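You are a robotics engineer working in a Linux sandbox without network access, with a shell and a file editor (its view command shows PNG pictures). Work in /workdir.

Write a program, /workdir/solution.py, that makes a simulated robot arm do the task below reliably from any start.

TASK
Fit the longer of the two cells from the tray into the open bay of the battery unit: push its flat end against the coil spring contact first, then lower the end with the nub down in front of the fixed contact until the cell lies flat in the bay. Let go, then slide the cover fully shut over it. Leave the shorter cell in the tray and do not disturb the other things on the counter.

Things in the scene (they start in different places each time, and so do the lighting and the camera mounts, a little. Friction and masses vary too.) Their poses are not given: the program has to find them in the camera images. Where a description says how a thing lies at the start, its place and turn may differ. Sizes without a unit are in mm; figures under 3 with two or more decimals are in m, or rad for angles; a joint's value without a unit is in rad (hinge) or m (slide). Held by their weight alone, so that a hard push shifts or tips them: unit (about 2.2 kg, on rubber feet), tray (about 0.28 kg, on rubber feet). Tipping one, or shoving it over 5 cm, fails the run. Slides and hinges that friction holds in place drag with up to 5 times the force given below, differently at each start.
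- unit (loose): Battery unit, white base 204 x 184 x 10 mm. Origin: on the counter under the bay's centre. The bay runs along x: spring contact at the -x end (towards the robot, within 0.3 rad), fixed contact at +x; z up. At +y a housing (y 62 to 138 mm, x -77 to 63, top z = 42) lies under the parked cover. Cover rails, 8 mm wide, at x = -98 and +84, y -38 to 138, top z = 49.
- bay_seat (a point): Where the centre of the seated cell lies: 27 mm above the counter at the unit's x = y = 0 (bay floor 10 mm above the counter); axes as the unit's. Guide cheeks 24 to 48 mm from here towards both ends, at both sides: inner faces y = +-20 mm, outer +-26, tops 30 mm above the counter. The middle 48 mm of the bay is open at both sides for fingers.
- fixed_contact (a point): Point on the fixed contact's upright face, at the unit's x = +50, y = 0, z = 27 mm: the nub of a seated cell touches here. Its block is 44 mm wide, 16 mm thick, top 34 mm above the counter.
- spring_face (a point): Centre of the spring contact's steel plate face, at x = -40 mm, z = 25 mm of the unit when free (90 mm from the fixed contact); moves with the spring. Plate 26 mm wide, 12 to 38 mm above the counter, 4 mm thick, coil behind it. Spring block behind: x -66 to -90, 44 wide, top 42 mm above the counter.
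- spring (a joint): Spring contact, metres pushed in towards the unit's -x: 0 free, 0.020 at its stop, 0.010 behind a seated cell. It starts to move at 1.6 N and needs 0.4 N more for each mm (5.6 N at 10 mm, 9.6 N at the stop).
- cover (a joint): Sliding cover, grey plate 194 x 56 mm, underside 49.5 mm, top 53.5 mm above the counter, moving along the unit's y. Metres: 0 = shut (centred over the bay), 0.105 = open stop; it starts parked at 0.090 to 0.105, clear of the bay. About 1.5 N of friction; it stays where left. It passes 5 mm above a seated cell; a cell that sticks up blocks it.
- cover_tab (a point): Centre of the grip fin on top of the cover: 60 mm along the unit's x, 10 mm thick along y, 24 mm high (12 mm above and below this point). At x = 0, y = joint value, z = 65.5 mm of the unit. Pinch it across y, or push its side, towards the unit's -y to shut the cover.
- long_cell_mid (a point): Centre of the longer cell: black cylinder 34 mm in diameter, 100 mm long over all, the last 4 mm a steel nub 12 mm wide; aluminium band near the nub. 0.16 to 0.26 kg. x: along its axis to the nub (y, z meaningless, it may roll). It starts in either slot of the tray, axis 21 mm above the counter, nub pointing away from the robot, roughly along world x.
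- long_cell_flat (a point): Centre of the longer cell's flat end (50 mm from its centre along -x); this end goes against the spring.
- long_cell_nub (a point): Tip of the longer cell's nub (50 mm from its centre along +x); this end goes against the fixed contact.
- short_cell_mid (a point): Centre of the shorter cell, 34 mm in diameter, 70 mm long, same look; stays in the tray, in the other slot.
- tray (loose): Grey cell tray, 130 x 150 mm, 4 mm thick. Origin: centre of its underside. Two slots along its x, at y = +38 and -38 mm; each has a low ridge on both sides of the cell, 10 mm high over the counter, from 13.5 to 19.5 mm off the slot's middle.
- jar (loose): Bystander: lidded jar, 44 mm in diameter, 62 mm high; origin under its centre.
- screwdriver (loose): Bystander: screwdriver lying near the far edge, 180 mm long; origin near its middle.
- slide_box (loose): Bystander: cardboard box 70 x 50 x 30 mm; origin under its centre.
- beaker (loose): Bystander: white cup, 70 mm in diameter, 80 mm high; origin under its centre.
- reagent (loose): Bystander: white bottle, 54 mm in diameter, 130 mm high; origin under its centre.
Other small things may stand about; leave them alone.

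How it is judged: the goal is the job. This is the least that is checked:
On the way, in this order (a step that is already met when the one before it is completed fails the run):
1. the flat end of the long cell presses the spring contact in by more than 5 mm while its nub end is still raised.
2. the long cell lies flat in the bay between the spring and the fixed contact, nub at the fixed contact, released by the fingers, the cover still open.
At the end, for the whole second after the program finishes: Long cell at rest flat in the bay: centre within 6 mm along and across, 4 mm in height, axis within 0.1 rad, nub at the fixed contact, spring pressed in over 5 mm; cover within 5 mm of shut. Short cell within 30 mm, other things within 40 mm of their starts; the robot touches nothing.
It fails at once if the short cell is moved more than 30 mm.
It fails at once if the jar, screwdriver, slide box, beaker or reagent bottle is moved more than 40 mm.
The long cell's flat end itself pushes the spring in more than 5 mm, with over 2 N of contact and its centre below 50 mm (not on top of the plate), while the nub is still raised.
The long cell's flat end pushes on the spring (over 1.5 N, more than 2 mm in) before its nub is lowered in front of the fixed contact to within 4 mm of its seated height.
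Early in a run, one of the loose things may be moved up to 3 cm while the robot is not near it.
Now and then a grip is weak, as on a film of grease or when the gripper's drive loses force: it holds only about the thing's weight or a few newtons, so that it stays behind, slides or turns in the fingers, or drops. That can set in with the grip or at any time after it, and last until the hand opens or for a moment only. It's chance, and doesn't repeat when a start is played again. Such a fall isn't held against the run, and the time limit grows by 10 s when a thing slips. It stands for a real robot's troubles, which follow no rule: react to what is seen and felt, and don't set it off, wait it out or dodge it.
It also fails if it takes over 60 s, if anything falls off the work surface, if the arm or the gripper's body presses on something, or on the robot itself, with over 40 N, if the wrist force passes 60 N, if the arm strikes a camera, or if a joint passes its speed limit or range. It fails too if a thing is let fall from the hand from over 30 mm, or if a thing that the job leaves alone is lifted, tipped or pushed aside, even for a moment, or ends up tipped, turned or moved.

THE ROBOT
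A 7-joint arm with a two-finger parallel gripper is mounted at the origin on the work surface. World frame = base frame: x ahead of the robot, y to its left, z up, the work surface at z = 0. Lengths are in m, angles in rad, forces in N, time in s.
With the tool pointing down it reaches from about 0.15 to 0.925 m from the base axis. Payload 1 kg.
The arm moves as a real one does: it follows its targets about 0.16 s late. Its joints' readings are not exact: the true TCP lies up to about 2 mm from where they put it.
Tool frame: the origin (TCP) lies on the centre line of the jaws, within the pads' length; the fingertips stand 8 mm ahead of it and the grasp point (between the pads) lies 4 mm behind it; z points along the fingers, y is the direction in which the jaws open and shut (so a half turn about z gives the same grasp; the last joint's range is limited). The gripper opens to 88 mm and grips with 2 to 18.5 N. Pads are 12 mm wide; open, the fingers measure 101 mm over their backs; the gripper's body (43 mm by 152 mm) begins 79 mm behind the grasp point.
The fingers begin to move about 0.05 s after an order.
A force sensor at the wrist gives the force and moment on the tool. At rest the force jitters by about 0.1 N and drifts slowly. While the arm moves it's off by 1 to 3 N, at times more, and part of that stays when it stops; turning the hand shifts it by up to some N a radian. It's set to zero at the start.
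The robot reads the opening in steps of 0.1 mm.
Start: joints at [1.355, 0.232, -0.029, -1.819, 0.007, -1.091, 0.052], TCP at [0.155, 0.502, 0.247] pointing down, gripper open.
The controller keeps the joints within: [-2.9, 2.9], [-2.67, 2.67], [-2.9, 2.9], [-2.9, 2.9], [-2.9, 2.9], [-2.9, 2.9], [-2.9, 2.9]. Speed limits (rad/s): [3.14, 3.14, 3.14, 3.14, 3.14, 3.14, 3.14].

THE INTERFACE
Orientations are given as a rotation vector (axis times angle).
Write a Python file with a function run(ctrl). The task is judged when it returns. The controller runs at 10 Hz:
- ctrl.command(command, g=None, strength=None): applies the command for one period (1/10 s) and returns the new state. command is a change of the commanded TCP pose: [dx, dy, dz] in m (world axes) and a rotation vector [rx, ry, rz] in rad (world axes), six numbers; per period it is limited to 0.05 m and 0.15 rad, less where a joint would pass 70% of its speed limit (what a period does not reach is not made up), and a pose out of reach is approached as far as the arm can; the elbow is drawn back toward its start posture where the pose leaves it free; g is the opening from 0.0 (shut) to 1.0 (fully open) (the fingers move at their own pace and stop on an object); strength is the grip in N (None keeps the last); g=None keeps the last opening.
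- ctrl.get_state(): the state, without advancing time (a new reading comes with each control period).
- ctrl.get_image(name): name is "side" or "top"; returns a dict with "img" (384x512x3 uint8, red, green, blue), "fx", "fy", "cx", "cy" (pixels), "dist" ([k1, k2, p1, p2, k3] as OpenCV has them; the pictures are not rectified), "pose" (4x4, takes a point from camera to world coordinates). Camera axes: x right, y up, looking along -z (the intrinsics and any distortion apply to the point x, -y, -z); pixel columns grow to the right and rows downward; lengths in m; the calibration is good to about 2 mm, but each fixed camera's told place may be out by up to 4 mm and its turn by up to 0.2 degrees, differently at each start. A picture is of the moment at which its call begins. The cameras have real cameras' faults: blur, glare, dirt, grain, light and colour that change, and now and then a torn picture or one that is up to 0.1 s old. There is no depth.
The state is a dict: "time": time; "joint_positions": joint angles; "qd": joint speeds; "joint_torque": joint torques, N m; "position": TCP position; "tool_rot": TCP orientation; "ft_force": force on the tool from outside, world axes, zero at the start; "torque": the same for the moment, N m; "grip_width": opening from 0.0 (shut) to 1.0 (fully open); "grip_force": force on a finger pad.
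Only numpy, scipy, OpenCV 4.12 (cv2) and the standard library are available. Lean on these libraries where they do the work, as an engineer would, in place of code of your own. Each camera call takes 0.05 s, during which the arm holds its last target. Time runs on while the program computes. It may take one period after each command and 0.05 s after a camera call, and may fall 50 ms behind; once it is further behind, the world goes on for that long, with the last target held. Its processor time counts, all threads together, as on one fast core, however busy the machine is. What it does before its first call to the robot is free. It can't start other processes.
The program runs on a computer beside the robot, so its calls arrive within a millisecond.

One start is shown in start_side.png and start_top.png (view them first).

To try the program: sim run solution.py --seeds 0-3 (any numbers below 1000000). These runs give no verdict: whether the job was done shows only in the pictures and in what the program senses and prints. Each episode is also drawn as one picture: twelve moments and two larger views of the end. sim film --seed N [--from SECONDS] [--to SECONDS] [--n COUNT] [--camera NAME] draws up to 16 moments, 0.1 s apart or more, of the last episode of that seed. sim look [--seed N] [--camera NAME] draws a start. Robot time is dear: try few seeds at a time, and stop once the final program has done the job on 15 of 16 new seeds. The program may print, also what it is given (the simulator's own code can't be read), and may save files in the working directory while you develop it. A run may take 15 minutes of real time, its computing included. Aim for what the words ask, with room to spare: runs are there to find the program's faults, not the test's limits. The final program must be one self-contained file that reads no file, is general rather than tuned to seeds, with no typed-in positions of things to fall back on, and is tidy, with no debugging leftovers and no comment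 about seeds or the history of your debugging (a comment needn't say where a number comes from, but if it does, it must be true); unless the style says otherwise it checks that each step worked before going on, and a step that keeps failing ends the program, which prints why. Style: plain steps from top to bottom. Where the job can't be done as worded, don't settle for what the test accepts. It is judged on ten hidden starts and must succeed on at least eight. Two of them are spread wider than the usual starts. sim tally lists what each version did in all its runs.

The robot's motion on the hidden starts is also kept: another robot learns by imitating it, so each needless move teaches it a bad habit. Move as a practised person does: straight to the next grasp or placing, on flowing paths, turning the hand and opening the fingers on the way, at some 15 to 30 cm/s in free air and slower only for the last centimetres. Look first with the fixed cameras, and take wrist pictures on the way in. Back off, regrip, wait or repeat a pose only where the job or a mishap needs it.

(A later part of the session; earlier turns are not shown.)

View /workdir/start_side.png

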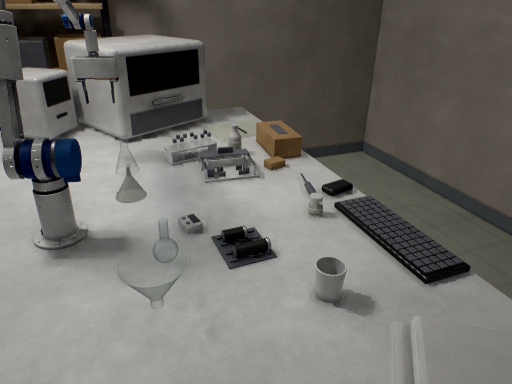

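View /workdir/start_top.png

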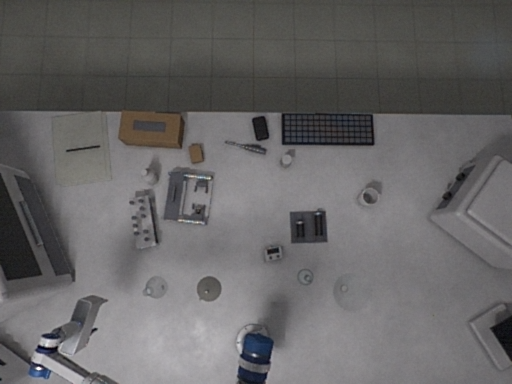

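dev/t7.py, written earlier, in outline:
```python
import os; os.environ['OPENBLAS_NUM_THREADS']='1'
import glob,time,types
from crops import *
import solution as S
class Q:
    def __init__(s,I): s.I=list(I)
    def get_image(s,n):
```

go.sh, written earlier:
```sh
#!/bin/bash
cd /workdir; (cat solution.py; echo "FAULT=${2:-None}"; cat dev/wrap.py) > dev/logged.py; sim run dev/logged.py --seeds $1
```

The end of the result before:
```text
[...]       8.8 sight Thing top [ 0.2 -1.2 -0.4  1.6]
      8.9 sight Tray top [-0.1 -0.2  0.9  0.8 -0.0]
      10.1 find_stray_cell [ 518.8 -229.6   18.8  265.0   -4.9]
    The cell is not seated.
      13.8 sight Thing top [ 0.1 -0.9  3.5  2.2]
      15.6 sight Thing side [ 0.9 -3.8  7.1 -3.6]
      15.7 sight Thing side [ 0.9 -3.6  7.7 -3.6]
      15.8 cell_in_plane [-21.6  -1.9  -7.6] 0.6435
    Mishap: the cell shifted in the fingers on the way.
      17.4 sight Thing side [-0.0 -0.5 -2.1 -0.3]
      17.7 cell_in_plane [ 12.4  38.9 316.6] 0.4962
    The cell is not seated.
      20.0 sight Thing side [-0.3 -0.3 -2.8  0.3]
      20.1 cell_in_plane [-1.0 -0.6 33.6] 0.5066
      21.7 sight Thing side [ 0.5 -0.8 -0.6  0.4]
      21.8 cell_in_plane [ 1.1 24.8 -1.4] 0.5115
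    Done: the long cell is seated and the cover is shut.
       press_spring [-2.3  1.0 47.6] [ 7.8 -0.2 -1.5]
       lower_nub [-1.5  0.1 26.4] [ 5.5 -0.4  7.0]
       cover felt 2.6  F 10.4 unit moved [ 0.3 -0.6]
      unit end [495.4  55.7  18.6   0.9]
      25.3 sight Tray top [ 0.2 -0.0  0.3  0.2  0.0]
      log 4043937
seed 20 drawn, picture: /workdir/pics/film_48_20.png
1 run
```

```bash
cd /workdir; sed -n 1,480p solution.py
```

```bash
cd /workdir; sed -n '481,$p' solution.py; awk 'length>115' solution.py | wc -l; python3 -m pyflakes solution.py 2>&1 | head
```

```bash
cd /workdir/dev; cat > t9.py <<'E'
from t7 import *
rng=np.random.default_rng(0); E=[]
for f in sorted(glob.glob('../data/r_*.pkl')):
    L,I=pickle.load(open(f,'rb')); u,t,fv=find_things(Q(I[:6])); im=I[6][3]; true=t.long_cell; p=t.params.copy()
    for a in np.arange(0,6.2,1.05):
        t.params=p+np.r_[.03*np.cos(a),.03*np.sin(a),rng.uniform(-.04,.04),0,0]
        t.follow(C(im),t.view(C(im),'side')); E.append(np.linalg.norm((t.long_cell-true)[:2,3])*1e3)
print(len(E),np.percentile(E,[50,90,100]))
E
python3 t9.py; ./go.sh 21-22 | grep -v -e drawn;  ./go.sh 0-0 | grep -v drawn
```

```text
"""Fit the long cell into the battery unit, spring end first, and slide the cover shut.

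Things are found by drawing their known shapes and fitting the drawings to the pictures.
Touch takes out what error the cameras leave. The job itself is in do_job(), at the bottom.
A pose is (x, y, z, yaw, pitch) in m and rad; a positive pitch raises the +x (nub) end.
"""
import copy
from functools import partial
from itertools import product

import cv2
import numpy as np
from scipy.optimize import least_squares
from scipy.spatial.transform import Rotation

MM = 0.001
TRIES = 5

FULL_OPENING = 88 * MM
WIDE_OPENING = 58 * MM      # round a cell whose place is known from the cameras alone
NARROW_OPENING = 46 * MM
GRIP = 18.5
LOWEST_TCP = 21.5 * MM      # keeps the fingertips above the tray's ridges and the unit's base
TRAVEL_HEIGHT = 95 * MM
CLEAR_RADIUS, CLEAR_HEIGHT = 0.30, 0.20     # where the hand hides nothing from the cameras
FAST, MEDIUM, SLOW = 0.28, 0.12, 0.04
TURN_RATE = 0.9

CELL_LENGTH = 100 * MM
CELL_WIDTH = 34 * MM
SEAT_HEIGHT = 27 * MM
TILT = 0.35
ENTRY_HEIGHT = 29.5 * MM    # of the flat end's centre while it presses the spring
PLATE_TOP = 38 * MM
PLATE_FREE = -40 * MM
PLATE_SEATED = -50 * MM
PLATE_PRESSED = -52 * MM    # lets the nub pass the fixed contact; a harder push can slide the unit
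SPRING_GIVE = 5 * MM        # how far the arm yields to the pressed spring
SIDEWAYS_GIVE = 1 * MM      # and how far to each newton from the side
FIN_TO_TCP = 12 * MM        # half the fin's thickness and one finger
MOST_COVER_DRAG = 7.5


class Mishap(Exception):
    """A step went wrong in a way that a new grip can mend."""


class GiveUp(Exception):
    """The job cannot go on."""


# ---------------------------------------------------------------- poses

def frame(x=0.0, y=0.0, z=0.0, yaw=0.0, pitch=0.0):
    matrix = np.eye(4)
    matrix[:3, :3] = Rotation.from_euler("ZY", [yaw, -pitch]).as_matrix()
    matrix[:3, 3] = x, y, z
    return matrix


def pose_of(matrix):
    x, y, z = matrix[:3, 0]
    return np.r_[matrix[:3, 3], np.arctan2(y, x), np.arctan2(z, np.hypot(x, y))]


def transform(matrix, points):
    return np.asarray(points) @ matrix[:3, :3].T + matrix[:3, 3]


# ---------------------------------------------------------------- shapes (sizes in mm)

# Each paint has four tones, for faces that catch the light differently. These brightnesses
# are first guesses, which every fit adapts to its picture.
PAINTS = {"counter": 1.0, "base": 1.0, "housing": 0.9, "block": 0.35, "plate": 0.5, "coil": 0.4,
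          "rail": 0.8, "cover": 0.45, "fin": 0.3, "tray": 0.35, "ridge": 0.25, "cell": 0.15,
          "band": 0.8, "cap": 0.4, "finger": 0.55, "pad": 0.1}
USUAL_TONES = np.outer(list(PAINTS.values()), [1.0, 0.75, 0.75, 0.9]).ravel()
FIRST_TONE = {paint: 4 * i for i, paint in enumerate(PAINTS)}


class Shape:
    """Four-cornered faces, each with its solid's centre, a tone and a layer (drawn low to high)."""

    def __init__(self, faces, centres, tones, layers):
        self.faces, self.centres, self.tones, self.layers = faces, centres, tones, layers

    def __add__(self, other):
        if other is None:
            return self
        return Shape(*map(np.concatenate, zip(vars(self).values(), vars(other).values())))

    def at(self, matrix, layers_up=0):
        return Shape(transform(matrix, self.faces), transform(matrix, self.centres), self.tones,
                     self.layers + layers_up)


def join(first, *others):
    return sum(others, first)


def solid(faces, tones, layer):
    faces = np.array(faces) * MM
    centres = np.tile(faces.mean((0, 1)), (len(faces), 1))
    return Shape(faces, centres, np.array(tones), np.full(len(faces), layer))


def box(paint, layer, xs, ys, zs):
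    corners = np.array(list(product(xs, ys, zs)))
    faces = corners[[[1, 5, 7, 3], [0, 1, 3, 2], [4, 6, 7, 5], [0, 4, 5, 1], [2, 3, 7, 6]]]
    return solid(faces, FIRST_TONE[paint] + np.array([0, 1, 1, 2, 2]), layer)


def rod(paint, layer, xs, radius, sides=16):
    angles = np.linspace(0, 2 * np.pi, sides + 1)
    back, front = (np.c_[np.full(sides + 1, x), radius * np.cos(angles), radius * np.sin(angles)]
                   for x in xs)
    wall = [[back[i], back[i + 1], front[i + 1], front[i]] for i in range(sides)]
    wall_tones = np.array([2, 1, 3, 0])[np.digitize(np.sin(angles[1:] - np.pi / sides), [0.3, 0.7, 0.9])]
    strips = [[i, i + 1, sides - 2 - i, sides - 1 - i] for i in range(sides // 2 - 1)]
    caps = [front[strip] for strip in strips] + [back[strip[::-1]] for strip in strips]
    return solid(wall + caps, np.r_[FIRST_TONE[paint] + wall_tones, [FIRST_TONE["cap"]] * len(caps)], layer)


def cell_of_length(length):
    end = length / 2
    return join(rod("cell", 5, (-end, end - 13), 17), rod("band", 5, (end - 13, end - 6), 17),
                rod("cell", 5, (end - 6, end - 4), 17), rod("cap", 5, (end - 4, end), 6, sides=6))


LONG_CELL, SHORT_CELL = cell_of_length(100), cell_of_length(70)
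TRAY = join(box("tray", 0, (-65, 65), (-75, 75), (1, 4)),
            *(box("ridge", 1, (-55, 55), (y - 3, y + 3), (4, 10)) for y in (-54.5, -21.5, 21.5, 54.5)))
BAY = join(*(box("block", 2, xs, (20, 26), (10, 30)) for xs in ((-48, -24), (24, 48))),
           *(box("block", 9, xs, (-26, -20), (10, 30)) for xs in ((-48, -24), (24, 48))),
           box("block", 3, (50, 66), (-22, 22), (10, 34)),
           box("block", 9, (-90, -66), (-22, 22), (10, 42)))
CHASSIS = join(box("base", 0, (-104, 100), (-46, 138), (2, 10)),
               box("housing", 1, (-77, 63), (62, 138), (10, 42)),
               *(box("rail", 11, (x - 4, x + 4), (-38, 138), (43, 49)) for x in (-98, 84)),
               *(box("rail", 10 if min(x, y) < 0 else 1, (x - 4, x + 4), (y - 4, y + 4), (10, 43))
                 for x in (-98, 84) for y in (-33, 50, 133)))
COVER = join(box("cover", 12, (-104, 90), (-28, 28), (49.5, 53.5)),
             box("fin", 13, (-30, 30), (-5, 5), (53.5, 77.5)))


def spring_shape(plate):
    face = plate / MM
    return join(box("plate", 7, (face - 4, face), (-13, 13), (12, 38)),
                box("coil", 8, (-66, face - 4), (-10, 10), (15, 35)))


FREE_SPRING, LOADED_SPRING, PRESSED_SPRING = map(spring_shape, (PLATE_FREE, PLATE_SEATED, PLATE_PRESSED))


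def bay_shape(x, y, yaw):
    return (BAY + FREE_SPRING).at(frame(x, y, yaw=yaw))


def unit_shape(x, y, yaw, cover, spring=FREE_SPRING):
    return (CHASSIS + BAY + spring + COVER.at(frame(y=cover))).at(frame(x, y, yaw=yaw))


def tray_shape(x, y, yaw, short_x, long_x, slot, with_long_cell=True):
    shape = TRAY + SHORT_CELL.at(frame(short_x, -slot, 21 * MM))
    if with_long_cell:
        shape += LONG_CELL.at(frame(long_x, slot, 21 * MM))
    return shape.at(frame(x, y, yaw=yaw))


def layers_up(matrix):
    """What is above the unit's rails is drawn over all of the unit."""
    return 20 if matrix[2, 3] > 55 * MM else 0


def cell_shape(matrix):
    return LONG_CELL.at(matrix, layers_up(matrix))


def fingers_shape(hand, opening):
    half = opening / 2 / MM
    return join(box("pad", 4, (-6.5, 6.5), (half, half + 6.5), (-8, 70)),
                box("finger", 6, (-6.5, 6.5), (-half - 6.5, -half), (-8, 70))).at(hand, layers_up(hand))


# ---------------------------------------------------------------- fitting shapes to pictures

CELL_SEEN = 0.15    # the least score of a fit at which the cell counts as being there
SLIDES = np.linspace(-20, 20, 11) * MM   # places tried along a cell's axis, where a fit alone can stick
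CELL_SCATTER = np.array([4.5 * MM, 5.5 * MM, 0.1])     # (x, z, pitch): how far off a good fit may be
FINE = 5            # drawings are made this many times finer than the pictures


def to_pixels(drawing, fine=FINE):
    small = cv2.resize(drawing, None, fx=1 / fine, fy=1 / fine, interpolation=cv2.INTER_AREA)
    return cv2.GaussianBlur(small, (0, 0), 0.6)


def edges(picture):
    """Play down shadows and uneven light."""
    return picture - 0.9 * cv2.blur(picture, (5, 5))


class View:
    """A grey picture from one camera; the median of several is free of tears."""

    def __init__(self, ctrl, name, count=1):
        shots = [ctrl.get_image(name) for _ in range(count)]
        greys = np.float32([cv2.cvtColor(shot["img"], cv2.COLOR_RGB2GRAY) for shot in shots])
        shot = shots[-1]
        self.name = name
        self.grey = np.median(greys, axis=0) if count > 1 else greys[0]
        self.eye = np.array(shot["pose"])[:3, 3]
        self.axes = np.array(shot["pose"])[:3, :3] * [1, -1, -1]
        self.matrix = np.array([[shot["fx"], 0, shot["cx"]], [0, shot["fy"], shot["cy"]], [0, 0, 1]])
        self.distortion = np.array(shot["dist"], float)

    def shifted(self, shift):
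        """The same picture with the camera's told place corrected by (x, y)."""
        view = copy.copy(self)
        view.eye = self.eye + np.r_[shift, 0]
        return view

    def project(self, points):
        local = (np.asarray(points) - self.eye) @ self.axes
        pixels = cv2.projectPoints(local.reshape(-1, 3), np.zeros(3), np.zeros(3), self.matrix,
                                   self.distortion)[0]
        return pixels.reshape(*local.shape[:-1], 2)

    def on_counter(self, pixel):
        slopes = cv2.undistortPoints(np.array([[pixel]], float), self.matrix, self.distortion).ravel()
        ray = self.axes @ np.r_[slopes, 1]
        return (self.eye - ray * self.eye[2] / ray[2])[:2]

    def window(self, shape, margin):
        """The corners, in pixels, of the part of the picture round a shape."""
        pixels = self.project(shape.faces).reshape(-1, 2)
        corners = [np.floor(pixels.min(0)) - margin, np.ceil(pixels.max(0)) + margin + 1]
        return np.clip(corners, 0, self.grey.shape[::-1]).astype(int)

    def crop(self, window):
        return self.grey[window[0, 1]:window[1, 1], window[0, 0]:window[1, 0]]

    def tone_map(self, shape, window, fine=FINE):
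        """Which tone shows where in the window; 0 is the counter's."""
        drawing = np.zeros((window[1] - window[0])[::-1] * fine, np.uint8)
        if shape is None:
            return drawing
        a, b, c, d = shape.faces.transpose(1, 0, 2)
        facing = np.sum(np.cross(c - a, d - b) * (self.eye - a), axis=1) > 0
        order = np.lexsort((-np.linalg.norm(shape.centres - self.eye, axis=1), shape.layers))
        order = order[facing[order]]
        outlines = (self.project(shape.faces[order]) - window[0] + 0.5) * fine - 0.5
        for outline, tone in zip(np.round(outlines * 16).astype(np.int32), shape.tones[order].tolist()):
            cv2.fillConvexPoly(drawing, outline, tone, shift=4)
        return drawing

    def draw(self, shape, window, tones=USUAL_TONES, fine=FINE):
        table = np.resize(tones, 256).astype(np.float32)
        return to_pixels(cv2.LUT(self.tone_map(shape, window, fine), table), fine)


class Comparison:
    """A window of a picture, and the tones with which a drawing in it looks most like it."""

    def __init__(self, view, shape, scenery, margin=0):
        self.view, self.scenery = view, scenery
        self.window = view.window(shape, 4 + margin)
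        outline = to_pixels(np.float32(view.tone_map(shape, self.window) > 0)) > 0.3
        self.near = cv2.dilate(np.uint8(outline), np.ones((5, 5), np.uint8)) > 0
        self.seen = edges(view.crop(self.window))[self.near]
        self.tones, self.noise = USUAL_TONES, 1.0

    def solve_tones(self, whole_shape, seen, stiffness, fine=FINE):
        """The tones, pulled towards the usual ones, and the errors left, for each column of `seen`."""
        tone_map = self.view.tone_map(whole_shape, self.window, fine)
        used = np.flatnonzero(np.bincount(tone_map.ravel()))
        shares = np.array([edges(to_pixels(np.float32(tone_map == tone), fine))[self.near] for tone in used]).T
        gain_and_offset = np.c_[USUAL_TONES, np.ones_like(USUAL_TONES)]
        tones = gain_and_offset @ np.linalg.pinv(shares @ gain_and_offset[used]) @ seen
        tones[used] = np.linalg.solve(shares.T @ shares + stiffness * np.eye(len(used)),
                                      shares.T @ seen + stiffness * tones[used])
        return tones, shares @ tones[used] - seen

    def adapt_tones(self, whole_shape, stiffness, fine=FINE):
        """Take on the tones that suit the picture; return the squared error left."""
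        self.tones, error = self.solve_tones(whole_shape, self.seen, stiffness, fine)
        self.noise = max(1.5 * np.median(np.abs(error)), 0.02 * np.ptp(self.tones), 0.5)
        return error @ error

    def error(self, shape):
        drawn = edges(self.view.draw(shape + self.scenery, self.window, self.tones))[self.near]
        return (drawn - self.seen) / self.noise


def fit(views, model, start, steps, scenery=None, stiffnesses=(10, 1, 0.1)):
    """Refine model's parameters; `steps` are changes of each that move it about half a pixel.

    Returns the parameters and the share of the pictures' detail, of that which the scenery
    leaves unexplained, that the model accounts for.
    """
    params = np.array(start, float)

    def errors(change):
        shape = model(*(params + change * steps))
        return np.concatenate([c.error(shape) for c in comparisons] + [change])

    def slopes(change):
        return np.transpose([(errors(change + d) - errors(change - d)) / 2 for d in np.eye(len(change))])

    for stiffness in stiffnesses:
        shape = model(*params)
        comparisons = [Comparison(view, shape, scenery) for view in views]
        left = np.array([c.adapt_tones(shape + scenery, stiffness) for c in comparisons])
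        jacobian = slopes(np.zeros(len(params)))
        params += steps * least_squares(errors, np.zeros(len(params)), lambda _: jacobian.copy(),
                                        loss="soft_l1", f_scale=2, max_nfev=5, ftol=1e-3).x
    without = np.array([c.adapt_tones(scenery, stiffnesses[-1]) for c in comparisons])
    return params, np.mean(1 - left / without)


def match(view, shape, reach, prepare=np.asarray):
    """Slide a drawing over the picture; return the scores and the first score's pixel shift."""
    inner, outer = view.window(shape, 2), view.window(shape, 2 + reach)
    if np.min(inner[1] - inner[0]) < 5:
        return np.zeros((1, 1), np.float32), np.zeros(2)
    drawing = view.draw(shape, inner, fine=3)
    scores = cv2.matchTemplate(prepare(view.crop(outer)), prepare(drawing), cv2.TM_CCOEFF_NORMED)
    return scores, outer[0] - inner[0]


def peaks(scores, count, spacing):
    for _ in range(count):
        _, score, _, place = cv2.minMaxLoc(scores)
        cv2.circle(scores, place, spacing, -1, -1)
        yield score, place


def search(top, side, model, yaws):
    """Roughly where on the counter model(x, y, yaw) suits both pictures best."""
    middle = top.matrix[:2, 2]
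    found = []
    for yaw in yaws:
        scores, shift = match(top, model(*top.on_counter(middle), yaw), 130)
        found += [(score, (*top.on_counter(middle + shift + place), yaw))
                  for score, place in peaks(scores, 2, 10)]
    found = sorted(found, reverse=True)[:12]
    return max(found, key=lambda f: f[0] + match(side, model(*f[1]), 4)[0].max())[1]


def moved_by_pixels(view, params, shift):
    return np.r_[view.on_counter(view.project([*params[:2], 0]) + shift), params[2:]]


def roughly_centred(view, model, params):
    """The parameters with x and y moved to where a drawing in the usual tones matches best."""
    scores, shift = match(view, model(*params), 6, edges)
    return moved_by_pixels(view, params, shift + cv2.minMaxLoc(scores)[3])


def centred(view, model, params, reach=3):
    """The same over a few pixels, with tones that adapt to the picture."""
    shape = model(*params)
    comparison = Comparison(view, shape, None, reach)
    shifts = list(product(range(-reach, reach + 1), repeat=2))
    picture = edges(view.crop(comparison.window))
    seen = np.transpose([np.roll(picture, (-dy, -dx), (0, 1))[comparison.near] for dx, dy in shifts])
    _, errors = comparison.solve_tones(shape, seen, stiffness=20)
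    return moved_by_pixels(view, params, shifts[np.argmin(errors.var(axis=0) / seen.var(axis=0))])


def ranked(views, model, guesses, scenery=None):
    """The guesses, those whose drawings explain the pictures best first."""
    shapes = [model(*guess) for guess in guesses]
    spread = join(*shapes[::max(1, len(shapes) // 8)], shapes[-1])
    misfit = 0
    for view in views:
        comparison = Comparison(view, spread, scenery)
        misfit += np.log([comparison.adapt_tones(shape + scenery, 10, fine=3) for shape in shapes])
    return [guesses[i] for i in np.argsort(misfit)]


# ---------------------------------------------------------------- finding the things

class Thing:
    """The unit or the tray: its model's parameters (x, y, yaw, ...) and its looks."""

    def __init__(self, model, views, fits):
        self.model = model
        self.steps = np.r_[2 * MM, 2 * MM, 0.02, np.full(len(fits[0]) - 3, 2 * MM)]
        self.params = np.mean(fits, axis=0)
        # The side camera has an equal say across its line of sight, and little along it.
        sight = self.params[:2] - views[1].eye[:2]
        sight /= np.linalg.norm(sight)
        self.params[:2] -= 0.3 * sight * (sight @ (fits[1] - fits[0])[:2])
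        self.camera_shift, self.looks = {}, {}
        for view, params in zip(views, fits):
            window = view.window(model(*params), 1)
            self.camera_shift[view.name] = self.params[:2] - params[:2]
            self.looks[view.name] = view.crop(window), view.project([*params[:2], 0]) - window[0]

    @property
    def frame(self):
        return frame(*self.params[:2], yaw=self.params[2])

    def local(self, matrix):
        return np.linalg.inv(self.frame) @ matrix

    def view(self, ctrl, name, count=1):
        """A new picture, its camera corrected so as to agree with this thing's place."""
        return View(ctrl, name, count).shifted(self.camera_shift[name])

    def correct(self, error):
        """Take in an (x, y) error of the cameras that was found by touch."""
        self.params[:2] += error
        for shift in self.camera_shift.values():
            shift += error

    def paste(self, view, picture):
        """Put the thing as it first looked into `picture`, where `view` shows it now."""
        patch, origin = self.looks[view.name]
        move = np.c_[np.eye(2), view.project(self.frame[:3, 3]) - origin]
        cv2.warpAffine(patch, move, picture.shape[::-1], picture, borderMode=cv2.BORDER_TRANSPARENT)

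    def sight(self, view, scenery=None):
        """The parameters as this picture shows them, or None if the thing is hidden."""
        patch, origin = self.looks[view.name]
        window = view.window(self.model(*self.params), 14)
        scores = cv2.matchTemplate(edges(view.crop(window)), edges(patch), cv2.TM_CCOEFF_NORMED)
        _, score, _, place = cv2.minMaxLoc(scores)
        if score < 0.3:
            return None
        start = np.r_[view.on_counter(window[0] + place + origin), self.params[2:]]
        return fit([view], self.model, start, self.steps, scenery, (0.3, 0.1))[0]

    def follow(self, ctrl, view, scenery=None):
        """Update the place: a small change along the thing's x only, a large one if it is seen twice."""
        seen = self.sight(view, scenery)
        if seen is None:
            return
        change, along = seen[:2] - self.params[:2], self.frame[:2, 0]
        if np.linalg.norm(change) < 3.5 * MM:
            self.params[:2] += along * (along @ change)
            return
        for _ in range(TRIES):
            before, seen = seen, self.sight(self.view(ctrl, view.name), scenery)
            if seen is None:
                return
            if np.linalg.norm(seen[:2] - before[:2]) < 2 * MM:
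                self.params = seen
                return


def cameras_agree(fits):
    difference = np.abs(fits[0] - fits[1])
    return np.linalg.norm(difference[:2]) < 35 * MM and difference[2] < 0.08


def find_unit(views):
    parked = 98 * MM
    steps = np.array([2 * MM, 2 * MM, 0.02, 2 * MM])
    rough = search(*views, lambda *place: unit_shape(*place, parked), np.linspace(-0.6, 0.6, 11))
    fits = []
    for view in views:
        # The matt parts of the bay come first: the rails glare and the cover's shadow misleads.
        start = roughly_centred(view, bay_shape, rough)
        place, _ = fit([view], bay_shape, start, steps[:3], stiffnesses=(10, 1))
        start = centred(view, unit_shape, [*place, parked], reach=3)
        fits.append(fit([view], unit_shape, start, steps, stiffnesses=(1, 0.1))[0])
    return Thing(unit_shape, views, fits) if cameras_agree(fits) else None


class Tray(Thing):
    """Its parameters are x, y, yaw and the places of the short and the long cell along their slots."""

    def __init__(self, slot, views, fits):
        self.slot = slot
        super().__init__(partial(tray_shape, slot=slot), views, fits)

    @property
    def without_long_cell(self):
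```

```text
        return self.model(*self.params, with_long_cell=False)

    @property
    def long_cell(self):
        return self.frame @ frame(self.params[4], self.slot, 21 * MM)


def fit_tray(views, rough, slot):
    """Fit the tray with the long cell in this slot; return the score and each camera's parameters."""
    steps = np.array([2 * MM, 2 * MM, 0.02, 2 * MM, 2 * MM])
    model = partial(tray_shape, slot=slot)
    cells_midway = partial(model, short_x=0, long_x=0)
    places = [fit([view], cells_midway, roughly_centred(view, cells_midway, rough), steps[:3],
                  stiffnesses=(10, 10))[0] for view in views]

    aligned = [view.shifted(places[0][:2] - place[:2]) for view, place in zip(views, places)]
    _, long_x = ranked(aligned, partial(model, *places[0]), list(product([0], SLIDES)))[0]
    cells = ranked(aligned, partial(model, *places[0]), list(product(SLIDES, [long_x])))[0]

    fits, scores = zip(*(fit([view], model, centred(view, model, [*place, *cells]), steps, stiffnesses=(1, 0.1))
                         for view, place in zip(views, places)))
    return sum(scores), slot, fits


def find_tray(views):
    rough = search(*views, partial(tray_shape, short_x=0, long_x=0, slot=38 * MM), np.linspace(-1.2, 1.2, 17))
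    _, slot, fits = max(fit_tray(views, rough, slot) for slot in (38 * MM, -38 * MM))
    return Tray(slot, views, fits) if cameras_agree(fits) else None


def cell_in_plane(view, plane, scenery, expected, other_guesses=()):
    """Fit (x, z, pitch) of a cell in the x-z plane of the frame `plane`.

    Returns these and the fit's score. The other guesses are tried if the cell is not as expected.
    """
    def model(x, z, pitch):
        return cell_shape(plane @ frame(x, 0, z, 0, pitch))

    def refined(guess):
        rough, _ = fit([view], model, guess, steps, scenery, (10,))
        axis = np.array([np.cos(rough[2]), np.sin(rough[2]), 0])
        start = ranked([view], model, [rough + slide * axis for slide in SLIDES], scenery)[0]
        return fit([view], model, start, steps, scenery, (3, 0.3))

    steps = np.array([2 * MM, 2 * MM, 0.04])
    params, score = refined(expected)
    strayed = np.any(np.abs(params - expected) > CELL_SCATTER)
    if other_guesses and (strayed or score < 1.5 * CELL_SEEN):
        rivals = [fit([view], model, guess, steps, scenery, (10, 3))[0]
                  for guess in ranked([view], model, other_guesses, scenery)[:4]]
        params, score = refined(ranked([view], model, [params] + rivals, scenery)[0])
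    return params, score


def find_things(ctrl):
    """The unit, the tray and the pictures in which they were found."""
    for _ in range(TRIES):
        views = [View(ctrl, name, 3) for name in ("top", "side")]
        unit, tray = find_unit(views), find_tray(views)
        if unit and tray:
            return unit, tray, views
    raise GiveUp("the cameras do not agree on where the unit and the tray are")


def cell_in_bay(ctrl, arm, unit):
    """The frame of the cell if it lies or leans in the bay, else None."""
    leaning = [(x * MM, SEAT_HEIGHT + CELL_LENGTH / 2 * abs(tilt) + z * MM, tilt)
               for tilt, z in ((0.12, 0), (0.25, 0), (-0.15, 0), (-0.3, 0), (0, 26))
               for x in (-6, 0, 6, 12, 18)]
    view = unit.view(ctrl, "side", 3)
    unit.follow(ctrl, view, cell_shape(arm.hand) + arm.fingers)
    scenery = unit_shape(*unit.params, LOADED_SPRING) + arm.fingers
    (x, z, pitch), score = cell_in_plane(view, unit.frame, scenery, (0, SEAT_HEIGHT, 0), leaning)
    return unit.frame @ frame(x, 0, z, 0, pitch) if score > CELL_SEEN else None


def cell_in_slot(ctrl, arm, tray):
    """The frame of the cell if it lies in its slot of the tray, else None."""
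    scenery = tray.without_long_cell + arm.fingers
    (x, z, pitch), score = cell_in_plane(tray.view(ctrl, "side", 3), tray.long_cell, scenery, (0, 0, 0))
    return tray.long_cell @ frame(x) if score > 2 * CELL_SEEN and abs(z) < 2 * MM and abs(pitch) < 0.05 else None


def newly_dark(view, first_view, things):
    """How much darker (0 to 1) each pixel is than it was at the start."""
    before = first_view.grey.copy()
    for thing in things:
        thing.paste(view, before)
    ratio = (view.grey + 5) / (cv2.erode(before, np.ones((2, 2))) + 5)
    return np.clip(1 - ratio / np.median(ratio), 0, 1)


def dark_bars(views, darkness, low, high):
    """Poses between the corners `low` and `high` at which both cameras see a cell-sized dark bar."""
    pitch = 5 * MM
    xs, ys = np.meshgrid(np.arange(low[0], high[0], pitch), np.arange(low[1], high[1], pitch))
    dy, dx = np.mgrid[-14:15, -14:15] * pitch
    poses, scores = [], []
    for z in np.array([17, 27, 42, 58]) * MM:
        grid = np.dstack([xs, ys, np.full_like(xs, z)])
        plan = sum(cv2.remap(dark, np.float32(view.project(grid)), None, cv2.INTER_LINEAR)
                   for view, dark in zip(views, darkness))
        for yaw in np.linspace(-np.pi / 2, np.pi / 2, 16, endpoint=False):
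            along, across = dx * np.cos(yaw) + dy * np.sin(yaw), dy * np.cos(yaw) - dx * np.sin(yaw)
            outside = np.maximum(abs(along) - CELL_LENGTH / 2, abs(across) - CELL_WIDTH / 2)
            bar, rim = outside < 0, (outside >= 0) & (outside < 15 * MM)
            poses.append((z, yaw))
            scores.append(cv2.filter2D(plan, -1, bar / bar.sum() - 0.5 * rim / rim.sum()))
    best = np.argmax(scores, axis=0)
    return [np.r_[xs[row, column], ys[row, column], poses[best[row, column]], 0]
            for _, (column, row) in peaks(np.max(scores, axis=0), 3, 6)]


def stray_cell_pose(views, guesses, scenery):
    """The pose of the cell near the best of the guesses, its nub at either end, and the fit's score."""
    def model(*pose):
        return cell_shape(frame(*pose))

    steps = np.array([2 * MM, 2 * MM, 2 * MM, 0.04, 0.04])
    fits = [fit(views, model, guess, steps, scenery, (10, 10))[0] for guess in guesses]
    best = frame(*ranked(views, model, fits, scenery)[0])
    variants = [pose_of(best @ frame(slide, yaw=turn)) for turn in (0, np.pi) for slide in SLIDES]
    return fit(views, model, ranked(views, model, variants, scenery)[0], steps, scenery, (10, 3, 1))


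def find_stray_cell(ctrl, unit, tray, first_views):
    """The frame of the long cell, wherever it has come to rest near the tray and the unit."""
    def look():
        return [View(ctrl, name, 3).shifted((unit.camera_shift[name] + tray.camera_shift[name]) / 2)
                for name in ("top", "side")]

    scenery = unit_shape(*unit.params) + tray.without_long_cell
    places = [unit.params[:2], tray.params[:2]]
    usual = [pose_of(tray.long_cell), pose_of(unit.frame @ frame(z=SEAT_HEIGHT))]
    views = look()
    for _ in range(TRIES):
        darkness = [newly_dark(view, first, (unit, tray)) for view, first in zip(views, first_views)]
        bars = dark_bars(views, darkness, np.min(places, 0) - 0.2, np.max(places, 0) + 0.2)
        pose, score = stray_cell_pose(views, usual + bars, scenery)
        views = look()
        if score > CELL_SEEN:
            again, _ = stray_cell_pose(views, [pose], scenery)
            if np.linalg.norm(again[:3] - pose[:3]) < 3 * MM and np.cos(again[3] - pose[3]) > 0.99:
                return frame(*again)
    raise GiveUp("the long cell is not to be seen at rest anywhere")


# ---------------------------------------------------------------- the arm

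class Arm:
    """Moves the hand along straight legs that flow into one another.

    The hand's frame is the tool's with z up. What is sent is the mean of the last few
    targets, which eases starts and stops and rounds the corners between legs.
    """

    SMOOTHING = 4

    def __init__(self, ctrl):
        self.ctrl = ctrl
        self.state = ctrl.get_state()
        self.forces = [self.state["ft_force"]]
        self.idle_force = self.force()
        self.sent = pose_of(self.hand)
        self.targets = [self.sent] * self.SMOOTHING
        self.wanted_opening = FULL_OPENING

    @property
    def hand(self):
        matrix = frame(*self.state["position"])
        matrix[:3, :3] = Rotation.from_rotvec(self.state["tool_rot"]).as_matrix() * [1, -1, -1]
        return matrix

    @property
    def opening(self):
        return self.state["grip_width"] * FULL_OPENING

    @property
    def fingers(self):
        return fingers_shape(self.hand, self.opening)

    def force(self, periods=1):
        return np.mean(self.forces[-periods:], axis=0)

    def step(self, target=None):
        self.targets = self.targets[1:] + [self.targets[-1] if target is None else target]
        pose = np.mean(self.targets, axis=0)
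        turn = Rotation.from_matrix(frame(*pose)[:3, :3] @ frame(*self.sent)[:3, :3].T).as_rotvec()
        self.state = self.ctrl.command(np.r_[pose[:3] - self.sent[:3], turn],
                                       self.wanted_opening / FULL_OPENING, GRIP)
        self.sent = pose
        self.forces.append(self.state["ft_force"])

    def move(self, goal, speed, stop_if=None):
        """Run a leg to the frame `goal`; the hand trails behind. False if stop_if() cut it short."""
        start, end = self.targets[-1], pose_of(goal)
        seconds = max(np.linalg.norm((end - start)[:3]) / speed, np.abs(end - start)[3:].max() / TURN_RATE)
        return self.run_through(np.linspace(start, end, 1 + max(1, round(10 * seconds)))[1:], stop_if)

    def settle(self, periods=SMOOTHING, stop_if=None):
        """Let the hand catch up with its target."""
        return self.run_through([None] * periods, stop_if)

    def run_through(self, targets, stop_if):
        for target in targets:
            self.step(target)
            if stop_if and stop_if():
                self.halt()
                return False
        return True

    def rise_to(self, z, speed, stop_if=None):
        here = frame(*self.targets[-1])
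        return self.move(at_height(here, max(z, here[2, 3])), speed, stop_if)

    def halt(self):
        self.targets = [pose_of(self.hand)] * self.SMOOTHING

    def tare(self):
        """Take the present force as that of no contact."""
        self.idle_force = self.force(3)

    def load(self, axes, periods=1):
        """The contact force along the axes of the frame `axes`."""
        return (self.force(periods) - self.idle_force) @ axes[:3, :3]

    def pushes_over(self, limit):
        """A stop_if for a contact force over `limit`."""
        return lambda: np.linalg.norm(self.force() - self.idle_force) > limit

    def has_cell(self):
        return 0.7 * CELL_WIDTH < self.opening < 1.1 * CELL_WIDTH


def at_height(matrix, z):
    raised = matrix.copy()
    raised[2, 3] = z
    return raised


def grasp_of(cell):
    return at_height(cell, max(cell[2, 3], LOWEST_TCP))


def flat_end_of(unit, cell):
    """The pose of the cell's flat end in the unit's frame."""
    return pose_of(unit.local(cell @ frame(-CELL_LENGTH / 2)))


def hand_for(unit, hold, plate, height, tilt):
    """The hand's frame that puts the cell, whose frame in the hand is `hold`, in line with the bay.

    The flat end's centre is then at `height`, and its face crosses the height of the spring
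    plate's top edge at the unit's x = `plate`.
    """
    flat_end = frame(plate + max(PLATE_TOP - height, 0) * np.tan(tilt), 0, height, 0, tilt)
    x, y, z, yaw, pitch = pose_of(unit.frame @ flat_end @ frame(CELL_LENGTH / 2) @ np.linalg.inv(hold))
    return frame(x, y, z, unit.params[2], np.clip(pitch, -0.7, 0.85))


# ---------------------------------------------------------------- the steps of the job

def reach_over_tray(ctrl, arm, tray):
    """Go over the long cell, with a last look in case the tray has been moved."""
    arm.wanted_opening = WIDE_OPENING
    arm.move(at_height(tray.long_cell, TRAVEL_HEIGHT + 15 * MM), FAST)
    tray.follow(ctrl, tray.view(ctrl, "side"))
    arm.move(at_height(tray.long_cell, TRAVEL_HEIGHT), FAST)


def put_fingers_round(arm, grasp, speed):
    arm.tare()
    blocked = arm.pushes_over(8)
    if not (arm.move(grasp, speed, blocked) and arm.settle(stop_if=blocked)):
        raise Mishap("the fingers met something on the way down")


def feel_for_cell(arm):
    """Close gently until a finger touches, and centre the hand on the cell, lest it drag the tray.

    Returns how far (x, y) the cell lies from where the hand was sent.
    """
    while arm.opening > CELL_WIDTH + 1.5 * MM and arm.wanted_opening > CELL_WIDTH / 2:
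        arm.tare()
        arm.wanted_opening -= 3.5 * MM
        arm.step()
        if arm.state["grip_force"] > 0.25:
            across = arm.hand[:2, 1]
            yielded = (arm.hand[:2, 3] - arm.sent[:2]) @ across
            off_centre = np.sign(arm.load(arm.hand)[1]) * (arm.opening - CELL_WIDTH + MM) / 2
            error = (yielded + off_centre) * across
            arm.targets = [arm.sent + np.r_[error, 0, 0, 0]] * arm.SMOOTHING
            arm.step()
            return error
    return np.zeros(2)


def grip(arm):
    arm.wanted_opening = 0
    for _ in range(5):
        arm.step()
        if arm.has_cell() and arm.state["grip_force"] > 0.7 * GRIP:
            return
    raise Mishap("the grip is weak" if arm.has_cell() else "the fingers missed the cell")


def take_from_tray(arm, unit, tray):
    """Grip the cell and return its frame in the hand. The first touch tells how far the cameras are off."""
    put_fingers_round(arm, grasp_of(tray.long_cell), MEDIUM)
    error = feel_for_cell(arm)
    tray.correct(error)
    unit.correct(error)
    grip(arm)
    return np.linalg.inv(grasp_of(tray.long_cell)) @ tray.long_cell


def crowding(grasp, opening, scenery):
    """The area, seen from above, of the scenery that stands in the open fingers' way or close to it."""
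    faces = transform(np.linalg.inv(frame(*pose_of(grasp)[:4])), scenery.faces) / MM
    outlines = np.float32(faces[faces[:, :, 2].max(axis=1) > -10, :, :2])
    fingers = [cv2.boxPoints(((0, side * (opening / 2 / MM + 4)), (20, 12), 0)) for side in (-1, 1)]
    return sum(cv2.intersectConvexConvex(outline, finger)[0]
               for outline, finger in product(outlines, fingers) if cv2.contourArea(outline) > 1)


def take_again(arm, unit, tray, cell):
    """Grip the cell where a mishap has left it, at a spot with room; return its frame in the hand."""
    scenery = unit_shape(*unit.params) + tray.without_long_cell
    choices = [(grasp_of(cell @ frame(slide)), opening)
               for opening in (NARROW_OPENING, CELL_WIDTH + 6 * MM) for slide in sorted(SLIDES, key=abs)]
    grasp, arm.wanted_opening = min(choices, key=lambda choice: crowding(*choice, scenery))
    if np.linalg.norm(grasp[:2, 3] - arm.sent[:2]) > CELL_LENGTH / 2:
        arm.move(at_height(grasp, TRAVEL_HEIGHT + 15 * MM), FAST)
        arm.move(at_height(grasp, grasp[2, 3] + 45 * MM), MEDIUM)
    put_fingers_round(arm, grasp, 0.75 * SLOW)
    grip(arm)
    return np.linalg.inv(grasp) @ cell


def look_at_hold(ctrl, arm, unit, hold, spring):
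    """Look at the unit and the held cell; return the cell's frame in the hand."""
    view = unit.view(ctrl, "side")
    unit.follow(ctrl, view, cell_shape(arm.hand @ hold) + arm.fingers)
    unit_now = unit_shape(*unit.params, spring)
    expected = pose_of(hold)[[0, 2, 4]]
    seen, score = cell_in_plane(view, arm.hand, unit_now + arm.fingers, expected)
    if score < 1.5 * CELL_SEEN or np.any(np.abs(seen - expected) > CELL_SCATTER):
        # The cell seems to have slipped: look again, at rest and more widely.
        arm.settle(1)
        slipped = list(product([-12 * MM, 0, 12 * MM], [0, -7 * MM, -14 * MM], np.linspace(-1.4, 1.4, 11)))
        seen, score = cell_in_plane(unit.view(ctrl, "side", 3), arm.hand, unit_now + arm.fingers, expected, slipped)
        if score < CELL_SEEN:
            return hold
    # The side camera tells x well; z and pitch are taken from it only where they have plainly changed.
    _, z, pitch = np.where(np.abs(seen - expected) > CELL_SCATTER, seen, expected)
    return frame(seen[0], 0, z, 0, pitch)


def has_slipped_far(hold):
    """Whether the fingers would foul the bay's cheeks, hold by their tips or lean too much."""
    x, _, z, _, pitch = pose_of(hold)
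    return not -18 * MM < x < 8 * MM or z < -8 * MM or abs(pitch) > 0.35


def carry_over_bay(ctrl, arm, unit, hold):
    """Bring the cell over the bay, nub raised; return its frame in the hand by then."""
    def lost():
        return not arm.has_cell()

    unit.follow(ctrl, unit.view(ctrl, "top"))
    over_bay = at_height(hand_for(unit, hold, PLATE_FREE + 9 * MM, ENTRY_HEIGHT, TILT), TRAVEL_HEIGHT)
    if not (arm.rise_to(TRAVEL_HEIGHT, 1.5 * MEDIUM, lost) and arm.move(over_bay, FAST, lost)
            and arm.settle(stop_if=lost)):
        raise Mishap("the cell slipped out of the fingers")
    return look_at_hold(ctrl, arm, unit, hold, FREE_SPRING)


def move_cell(arm, goal, speed):
    """A leg inside the bay, given up if the cell jams or gets away."""
    jammed = arm.pushes_over(14)
    if not arm.move(goal, speed, lambda: jammed() or not arm.has_cell()):
        raise Mishap("the cell jammed in the bay" if arm.has_cell() else "the cell slipped out in the bay")


def lean_cell_in_bay(arm, unit, hold):
    """Set the cell down for a new grip: flat end on the bay's floor, nub end on the contact's block."""
    landed = arm.pushes_over(12)
    if arm.move(hand_for(unit, hold, PLATE_FREE, SEAT_HEIGHT, 0.28), SLOW, landed):
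        arm.settle(stop_if=landed)


def lower_flat_end(arm, unit, hold):
    """Lower the flat end between the cheeks, in front of the spring's plate."""
    arm.tare()
    move_cell(arm, hand_for(unit, hold, PLATE_FREE + 11 * MM, ENTRY_HEIGHT + 20 * MM, TILT), 2 * SLOW)
    if has_slipped_far(hold):
        lean_cell_in_bay(arm, unit, hold)
        raise Mishap("the cell shifted in the fingers on the way")
    move_cell(arm, hand_for(unit, hold, PLATE_FREE + 6 * MM, ENTRY_HEIGHT + MM, TILT), 1.5 * SLOW)


def press_spring(ctrl, arm, unit, hold):
    """Push the flat end against the spring until it is felt and seen to be in; return the cell's hold."""
    for _ in range(2):
        move_cell(arm, hand_for(unit, hold, PLATE_PRESSED - SPRING_GIVE, ENTRY_HEIGHT - MM, TILT), SLOW)
        arm.settle(stop_if=arm.pushes_over(16))
        if not arm.has_cell():
            raise Mishap("the cell slipped out in the bay")
        spring_force, cheek_force, _ = arm.load(unit.frame, 2)
        if abs(cheek_force) > 2:
            unit.correct(unit.frame[:2, 1] * cheek_force * SIDEWAYS_GIVE)
        hold = look_at_hold(ctrl, arm, unit, hold, PRESSED_SPRING)
        if has_slipped_far(hold):
            break
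        x, _, z, _, tilt = flat_end_of(unit, arm.hand @ hold)
        plate = x - (PLATE_TOP - z) * np.tan(tilt)
        if plate < PLATE_PRESSED + 4 * MM and spring_force > 3.5:
            return hold
    lean_cell_in_bay(arm, unit, hold)
    raise Mishap("the spring did not go in far enough")


def lower_nub(arm, unit, hold):
    """Swing the nub down about the plate's top edge, and on until the cell is felt to lie on the floor.

    If the nub lands on top of the fixed contact, the spring is pressed a little further.
    """
    def landed():
        return arm.load(unit.frame)[2] > 7 or not arm.has_cell()

    give = (arm.hand[:3, 3] - arm.sent[:3]) @ unit.frame[:3, 0]
    for further in (0, 2.5 * MM, 5 * MM):
        pressing = partial(hand_for, unit, hold, PLATE_PRESSED - give - further)
        arm.move(pressing(ENTRY_HEIGHT - MM, 0.7 * TILT), SLOW, arm.pushes_over(25))
        if (arm.move(pressing(ENTRY_HEIGHT - MM, 0), 0.7 * SLOW, landed)
                and arm.move(pressing(SEAT_HEIGHT - 9 * MM, 0), 0.3 * SLOW, landed)):
            raise Mishap("the bay's floor was not felt")
        if not arm.has_cell():
            raise Mishap("the cell slipped out in the bay")
        if (arm.hand @ hold)[2, 3] < SEAT_HEIGHT + 4.5 * MM:
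            return
    raise Mishap("the nub did not go down in front of the fixed contact")


def let_go(arm):
    arm.wanted_opening = max(arm.wanted_opening, NARROW_OPENING)
    arm.halt()
    if arm.settle(10, lambda: arm.opening > CELL_WIDTH + 3 * MM):
        raise GiveUp("the fingers do not open")


def is_in_bay(unit, cell):
    """Whether the cell lies along the bay with its flat end down in front of the spring."""
    x, y, z, yaw, _ = flat_end_of(unit, cell)
    return -60 * MM < x < -15 * MM and abs(y) < 6 * MM and z < PLATE_TOP and abs(yaw) < 0.2


def is_seated(unit, cell):
    x, _, z, _, pitch = pose_of(unit.local(cell))
    return is_in_bay(unit, cell) and abs(x) < 5 * MM and z < SEAT_HEIGHT + 4 * MM and abs(pitch) < 0.07


def look_for_cell(ctrl, arm, unit, tray, first_views):
    """The released cell's frame. If it is not under the hand, the hand is drawn out of the cameras' way."""
    place = arm.hand[:2, 3]
    cell = None
    if np.linalg.norm(place - unit.params[:2]) < 40 * MM:
        cell = cell_in_bay(ctrl, arm, unit)
    elif np.linalg.norm(place - tray.long_cell[:2, 3]) < 10 * MM:
        cell = cell_in_slot(ctrl, arm, tray)
    if cell is not None:
        return cell
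    arm.rise_to(TRAVEL_HEIGHT + 15 * MM, 1.5 * MEDIUM)
    arm.move(frame(*(place * CLEAR_RADIUS / np.linalg.norm(place)), CLEAR_HEIGHT, arm.sent[3]), FAST)
    arm.settle()
    for thing in (unit, tray):
        thing.follow(ctrl, thing.view(ctrl, "top"))
    cell = find_stray_cell(ctrl, unit, tray, first_views)
    x, y, _, yaw, pitch = pose_of(cell)
    if abs(yaw - np.arctan2(y, x)) > 2.6 or abs(pitch) > 0.8:
        raise GiveUp("the long cell has fallen so that the hand cannot take it the right way round")
    return cell


def push_cover(arm, unit):
    """Push the fin with shut fingers until the cover meets its stop, and lift the hand off."""
    def behind_fin(cover, z):
        return unit.frame @ frame(0, cover + FIN_TO_TCP, z)

    def cover_felt():
        return unit.local(arm.hand)[1, 3] - FIN_TO_TCP

    def jammed():
        _, along, up = arm.load(unit.frame)
        return along > MOST_COVER_DRAG + 5 or up > 18

    def at_stop():
        return arm.load(unit.frame)[1] > drag + 3 or cover_felt() < -5 * MM

    start, over_fin = unit.params[3] + 15 * MM, TRAVEL_HEIGHT + 10 * MM
    arm.rise_to(TRAVEL_HEIGHT - 10 * MM, 1.5 * MEDIUM)
    arm.move(behind_fin(start / 2, over_fin), FAST)
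    arm.wanted_opening = 0
    arm.move(behind_fin(start, over_fin), FAST)
    arm.tare()
    # The push slopes down a little, which presses the unit onto its feet.
    if arm.move(behind_fin(start, 72 * MM), MEDIUM, jammed) and arm.move(behind_fin(3 * MM, 70 * MM), MEDIUM, jammed):
        drag = arm.load(unit.frame, 4)[1] if start > 90 * MM else MOST_COVER_DRAG
        arm.move(behind_fin(-25 * MM, 69 * MM), 0.5 * SLOW, at_stop)
    end = cover_felt()
    arm.move(behind_fin(end + 10 * MM, 75 * MM), MEDIUM)
    arm.move(behind_fin(end + 20 * MM, over_fin + 10 * MM), MEDIUM)
    arm.settle()


def cover_is_shut(ctrl, arm, unit, cell):
    """Look at the unit and its cover again."""
    view = unit.view(ctrl, "side", 3)
    model = partial(unit_shape, spring=LOADED_SPRING)
    scenery = cell_shape(cell) + arm.fingers
    guesses = [np.r_[unit.params[:3], cover * MM] for cover in range(0, 106, 5)]
    unit.params, _ = fit([view], model, ranked([view], model, guesses, scenery)[0], unit.steps, scenery)
    return unit.params[3] < 3.5 * MM


def do_job(ctrl):
    arm = Arm(ctrl)

    # 1. Find the unit and the tray, and go over the long cell.
    unit, tray, first_views = find_things(ctrl)
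    reach_over_tray(ctrl, arm, tray)

    cell = tray.long_cell
    for attempt in range(TRIES):
        try:
            # 2. Take the cell.
            hold = take_again(arm, unit, tray, cell) if attempt else take_from_tray(arm, unit, tray)

            # 3. Bring its flat end into the bay, unless a mishap has left it there.
            if not is_in_bay(unit, cell):
                hold = carry_over_bay(ctrl, arm, unit, hold)
                lower_flat_end(arm, unit, hold)

            # 4. Press the spring in, then lower the nub in front of the fixed contact.
            hold = press_spring(ctrl, arm, unit, hold)
            lower_nub(arm, unit, hold)
        except Mishap as mishap:
            print(f"Mishap: {mishap}.")

        # 5. Let go, and see where the cell is.
        let_go(arm)
        cell = look_for_cell(ctrl, arm, unit, tray, first_views)
        if is_seated(unit, cell):
            break
        print("The cell is not seated.")
    else:
        raise GiveUp(f"the cell is not seated after {TRIES} tries")

    # 6. Slide the cover shut.
    for _ in range(3):
        push_cover(arm, unit)
        if cover_is_shut(ctrl, arm, unit, cell):
            return
        print("The cover is not shut.")
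    raise GiveUp("the cover does not go fully shut")


def run(ctrl):
    cv2.setNumThreads(1)
    try:
        do_job(ctrl)
        print("Done: the long cell is seated and the cover is shut.")
    except GiveUp as reason:
        print(f"Stopped: {reason}.")
2
```

```text
102 [0.4 1.1 1.7]
seed 21: ran (27.57 s, 1.77 s of it while the program computed)
  peaks (forces smoothed over 0.04 s; joint_speed as a share of its limit): {'wrist_N': 9.39, 'joint_speed': 0.25}
  printed:
      1.0 find_things [ 547.7  151.0 -249.8   93.9] [ 491.3 -315.0 -853.7   11.0   11.4] 
      4.3 sight Tray side [-0.1 -0.1 -0.6 -0.2 -0.1]
      6.0 feel_for_cell [-3.7 -3.2]
      6.3 sight Thing top [ 16.4 -23.5   0.8  -2.0]
      6.3 sight Thing top [ 16.3 -24.0   0.9  -1.8]
    Mishap: the cell slipped out of the fingers.
      7.2 cell_in_plane [ 0.1 -1.3 23.5] 0.3348
    The cell is not seated.
      8.8 sight Thing top [ 0.2  0.6 -0.2 -0.4]
    Mishap: the cell slipped out of the fingers.
      9.6 cell_in_plane [ 0.2 -2.0 38.2] 0.3613
      11.5 sight Thing top [ 0.1  0.4  0.2 -0.2]
      11.5 sight Tray top [ 0.0  0.0  0.1  0.0 -0.0]
      12.7 find_stray_cell [ 467.0 -351.0   18.4 -852.3   21.4]
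    The cell is not seated.
      16.4 sight Thing top [ 0.2  0.6  0.2 -0.4]
      18.9 sight Thing side [-0.7 -2.2 -3.0 -0.5]
      19.0 cell_in_plane [ -0.6  -2.0 -68.2] 0.3666
      20.7 sight Thing side [-0.6 -1.4  0.3 -0.4]
      20.8 cell_in_plane [  1.2   0.6 -47.4] 0.5133
    Mishap: the bay's floor was not felt.
      22.5 sight Thing side [-0.5 -1.9 -3.0 -0.4]
      22.5 cell_in_plane [  0.5  29.0 -42.3] 0.4540
    Done: the long cell is seated and the cover is shut.
       press_spring [-3.3  0.5 50.7] [ 7.1 -1.1  0.1]
       lower_nub [-2.8  0.4 27.9] [ 5.9 -1.2  4.4]
       cover felt -1.2  F 6.8 unit moved [-0.3 -2.5]
      unit end [ 559.7  121.4 -250.6   -0.7]
      26.3 sight Tray top [0.0 0.2 3.7 0.5 0.0]
      log 4039720
seed 22: ran (17.32 s, 1.12 s of it while the program computed)
  peaks (forces smoothed over 0.04 s; joint_speed as a share of its limit): {'wrist_N': 14.55, 'joint_speed': 0.29}
  printed:
      1.0 find_things [583.2  76.3  93.1  92.4] [ 562.9 -315.9  544.4   -1.5  -11.9] 
      4.2 sight Tray side [-0.1 -0.2 -4.6 -1.0 -1.7]
      6.0 feel_for_cell [0.0 0.0]
      6.2 sight Thing top [ 17.4 -10.7   1.5   0.1]
      6.2 sight Thing top [ 17.4 -10.6   1.2   0.0]
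      8.4 sight Thing side [  0.4  -1.1 -10.4  -0.7]
      8.5 cell_in_plane [  1.2   1.0 -19.3] 0.4916
      10.2 sight Thing side [ 0.3 -0.7 -8.5 -0.9]
      10.3 cell_in_plane [-0.0  0.8 37.3] 0.3713
      11.9 sight Thing side [ -0.3  -1.7 -12.4   0.9]
      12.0 cell_in_plane [ -0.1  28.9 -15.2] 0.6123
    Done: the long cell is seated and the cover is shut.
       press_spring [-3.4  0.5 48.2] [ 6.6  0.0 -1.3]
       lower_nub [-2.4  0.7 27.7] [4.1 1.1 6.8]
       cover felt -0.5  F 11.0 unit moved [-0.1 -3.0]
      unit end [600.5  62.7  83.4   1.3]
      16.0 sight Tray top [ 0.3 -0.2  1.7  0.9  0.0]
      log 3779126
2 run
seed 0: ran (16.41 s, 0.91 s of it while the program computed)
  peaks (forces smoothed over 0.04 s; joint_speed as a share of its limit): {'wrist_N': 12.1, 'joint_speed': 0.38}
  printed:
      0.9 find_things [ 581.5   -6.7 -287.3   98.5] [ 529.2 -190.3   92.1    0.4    7.0] 
      3.9 sight Tray side [-0.1  0.0 -1.8 -0.3 -0.0]
      5.8 feel_for_cell [ 0.1 -1.3]
      6.0 sight Thing top [  3.4 -16.7  -4.8   0.3]
      6.0 sight Thing top [  3.4 -16.7  -4.9   0.3]
      7.6 sight Thing side [-0.4  0.6 -1.6 -1.3]
      7.6 cell_in_plane [ -0.3  -1.3 -26.6] 0.6544
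      9.3 sight Thing side [ 0.4  0.5  1.4 -1.3]
      9.4 cell_in_plane [  0.4   1.4 -13.6] 0.5654
      10.9 sight Thing side [ 0.4  0.4 -0.8 -1.9]
      11.0 cell_in_plane [-1.0 25.6 -1.1] 0.5857
    Done: the long cell is seated and the cover is shut.
       press_spring [-2.8  1.2 48.3] [ 7.3 -1.4 -0.5]
       lower_nub [-2.3  0.8 27.9] [ 5.3 -1.1  9.0]
       cover felt -1.2  F 9.7 unit moved [-0.6 -0.8]
      unit end [ 584.3  -25.4 -290.0   -0.0]
      15.1 sight Tray top [ 0.0 -0.2 -0.8  0.3  0.0]
      log 3881424
1 run
```

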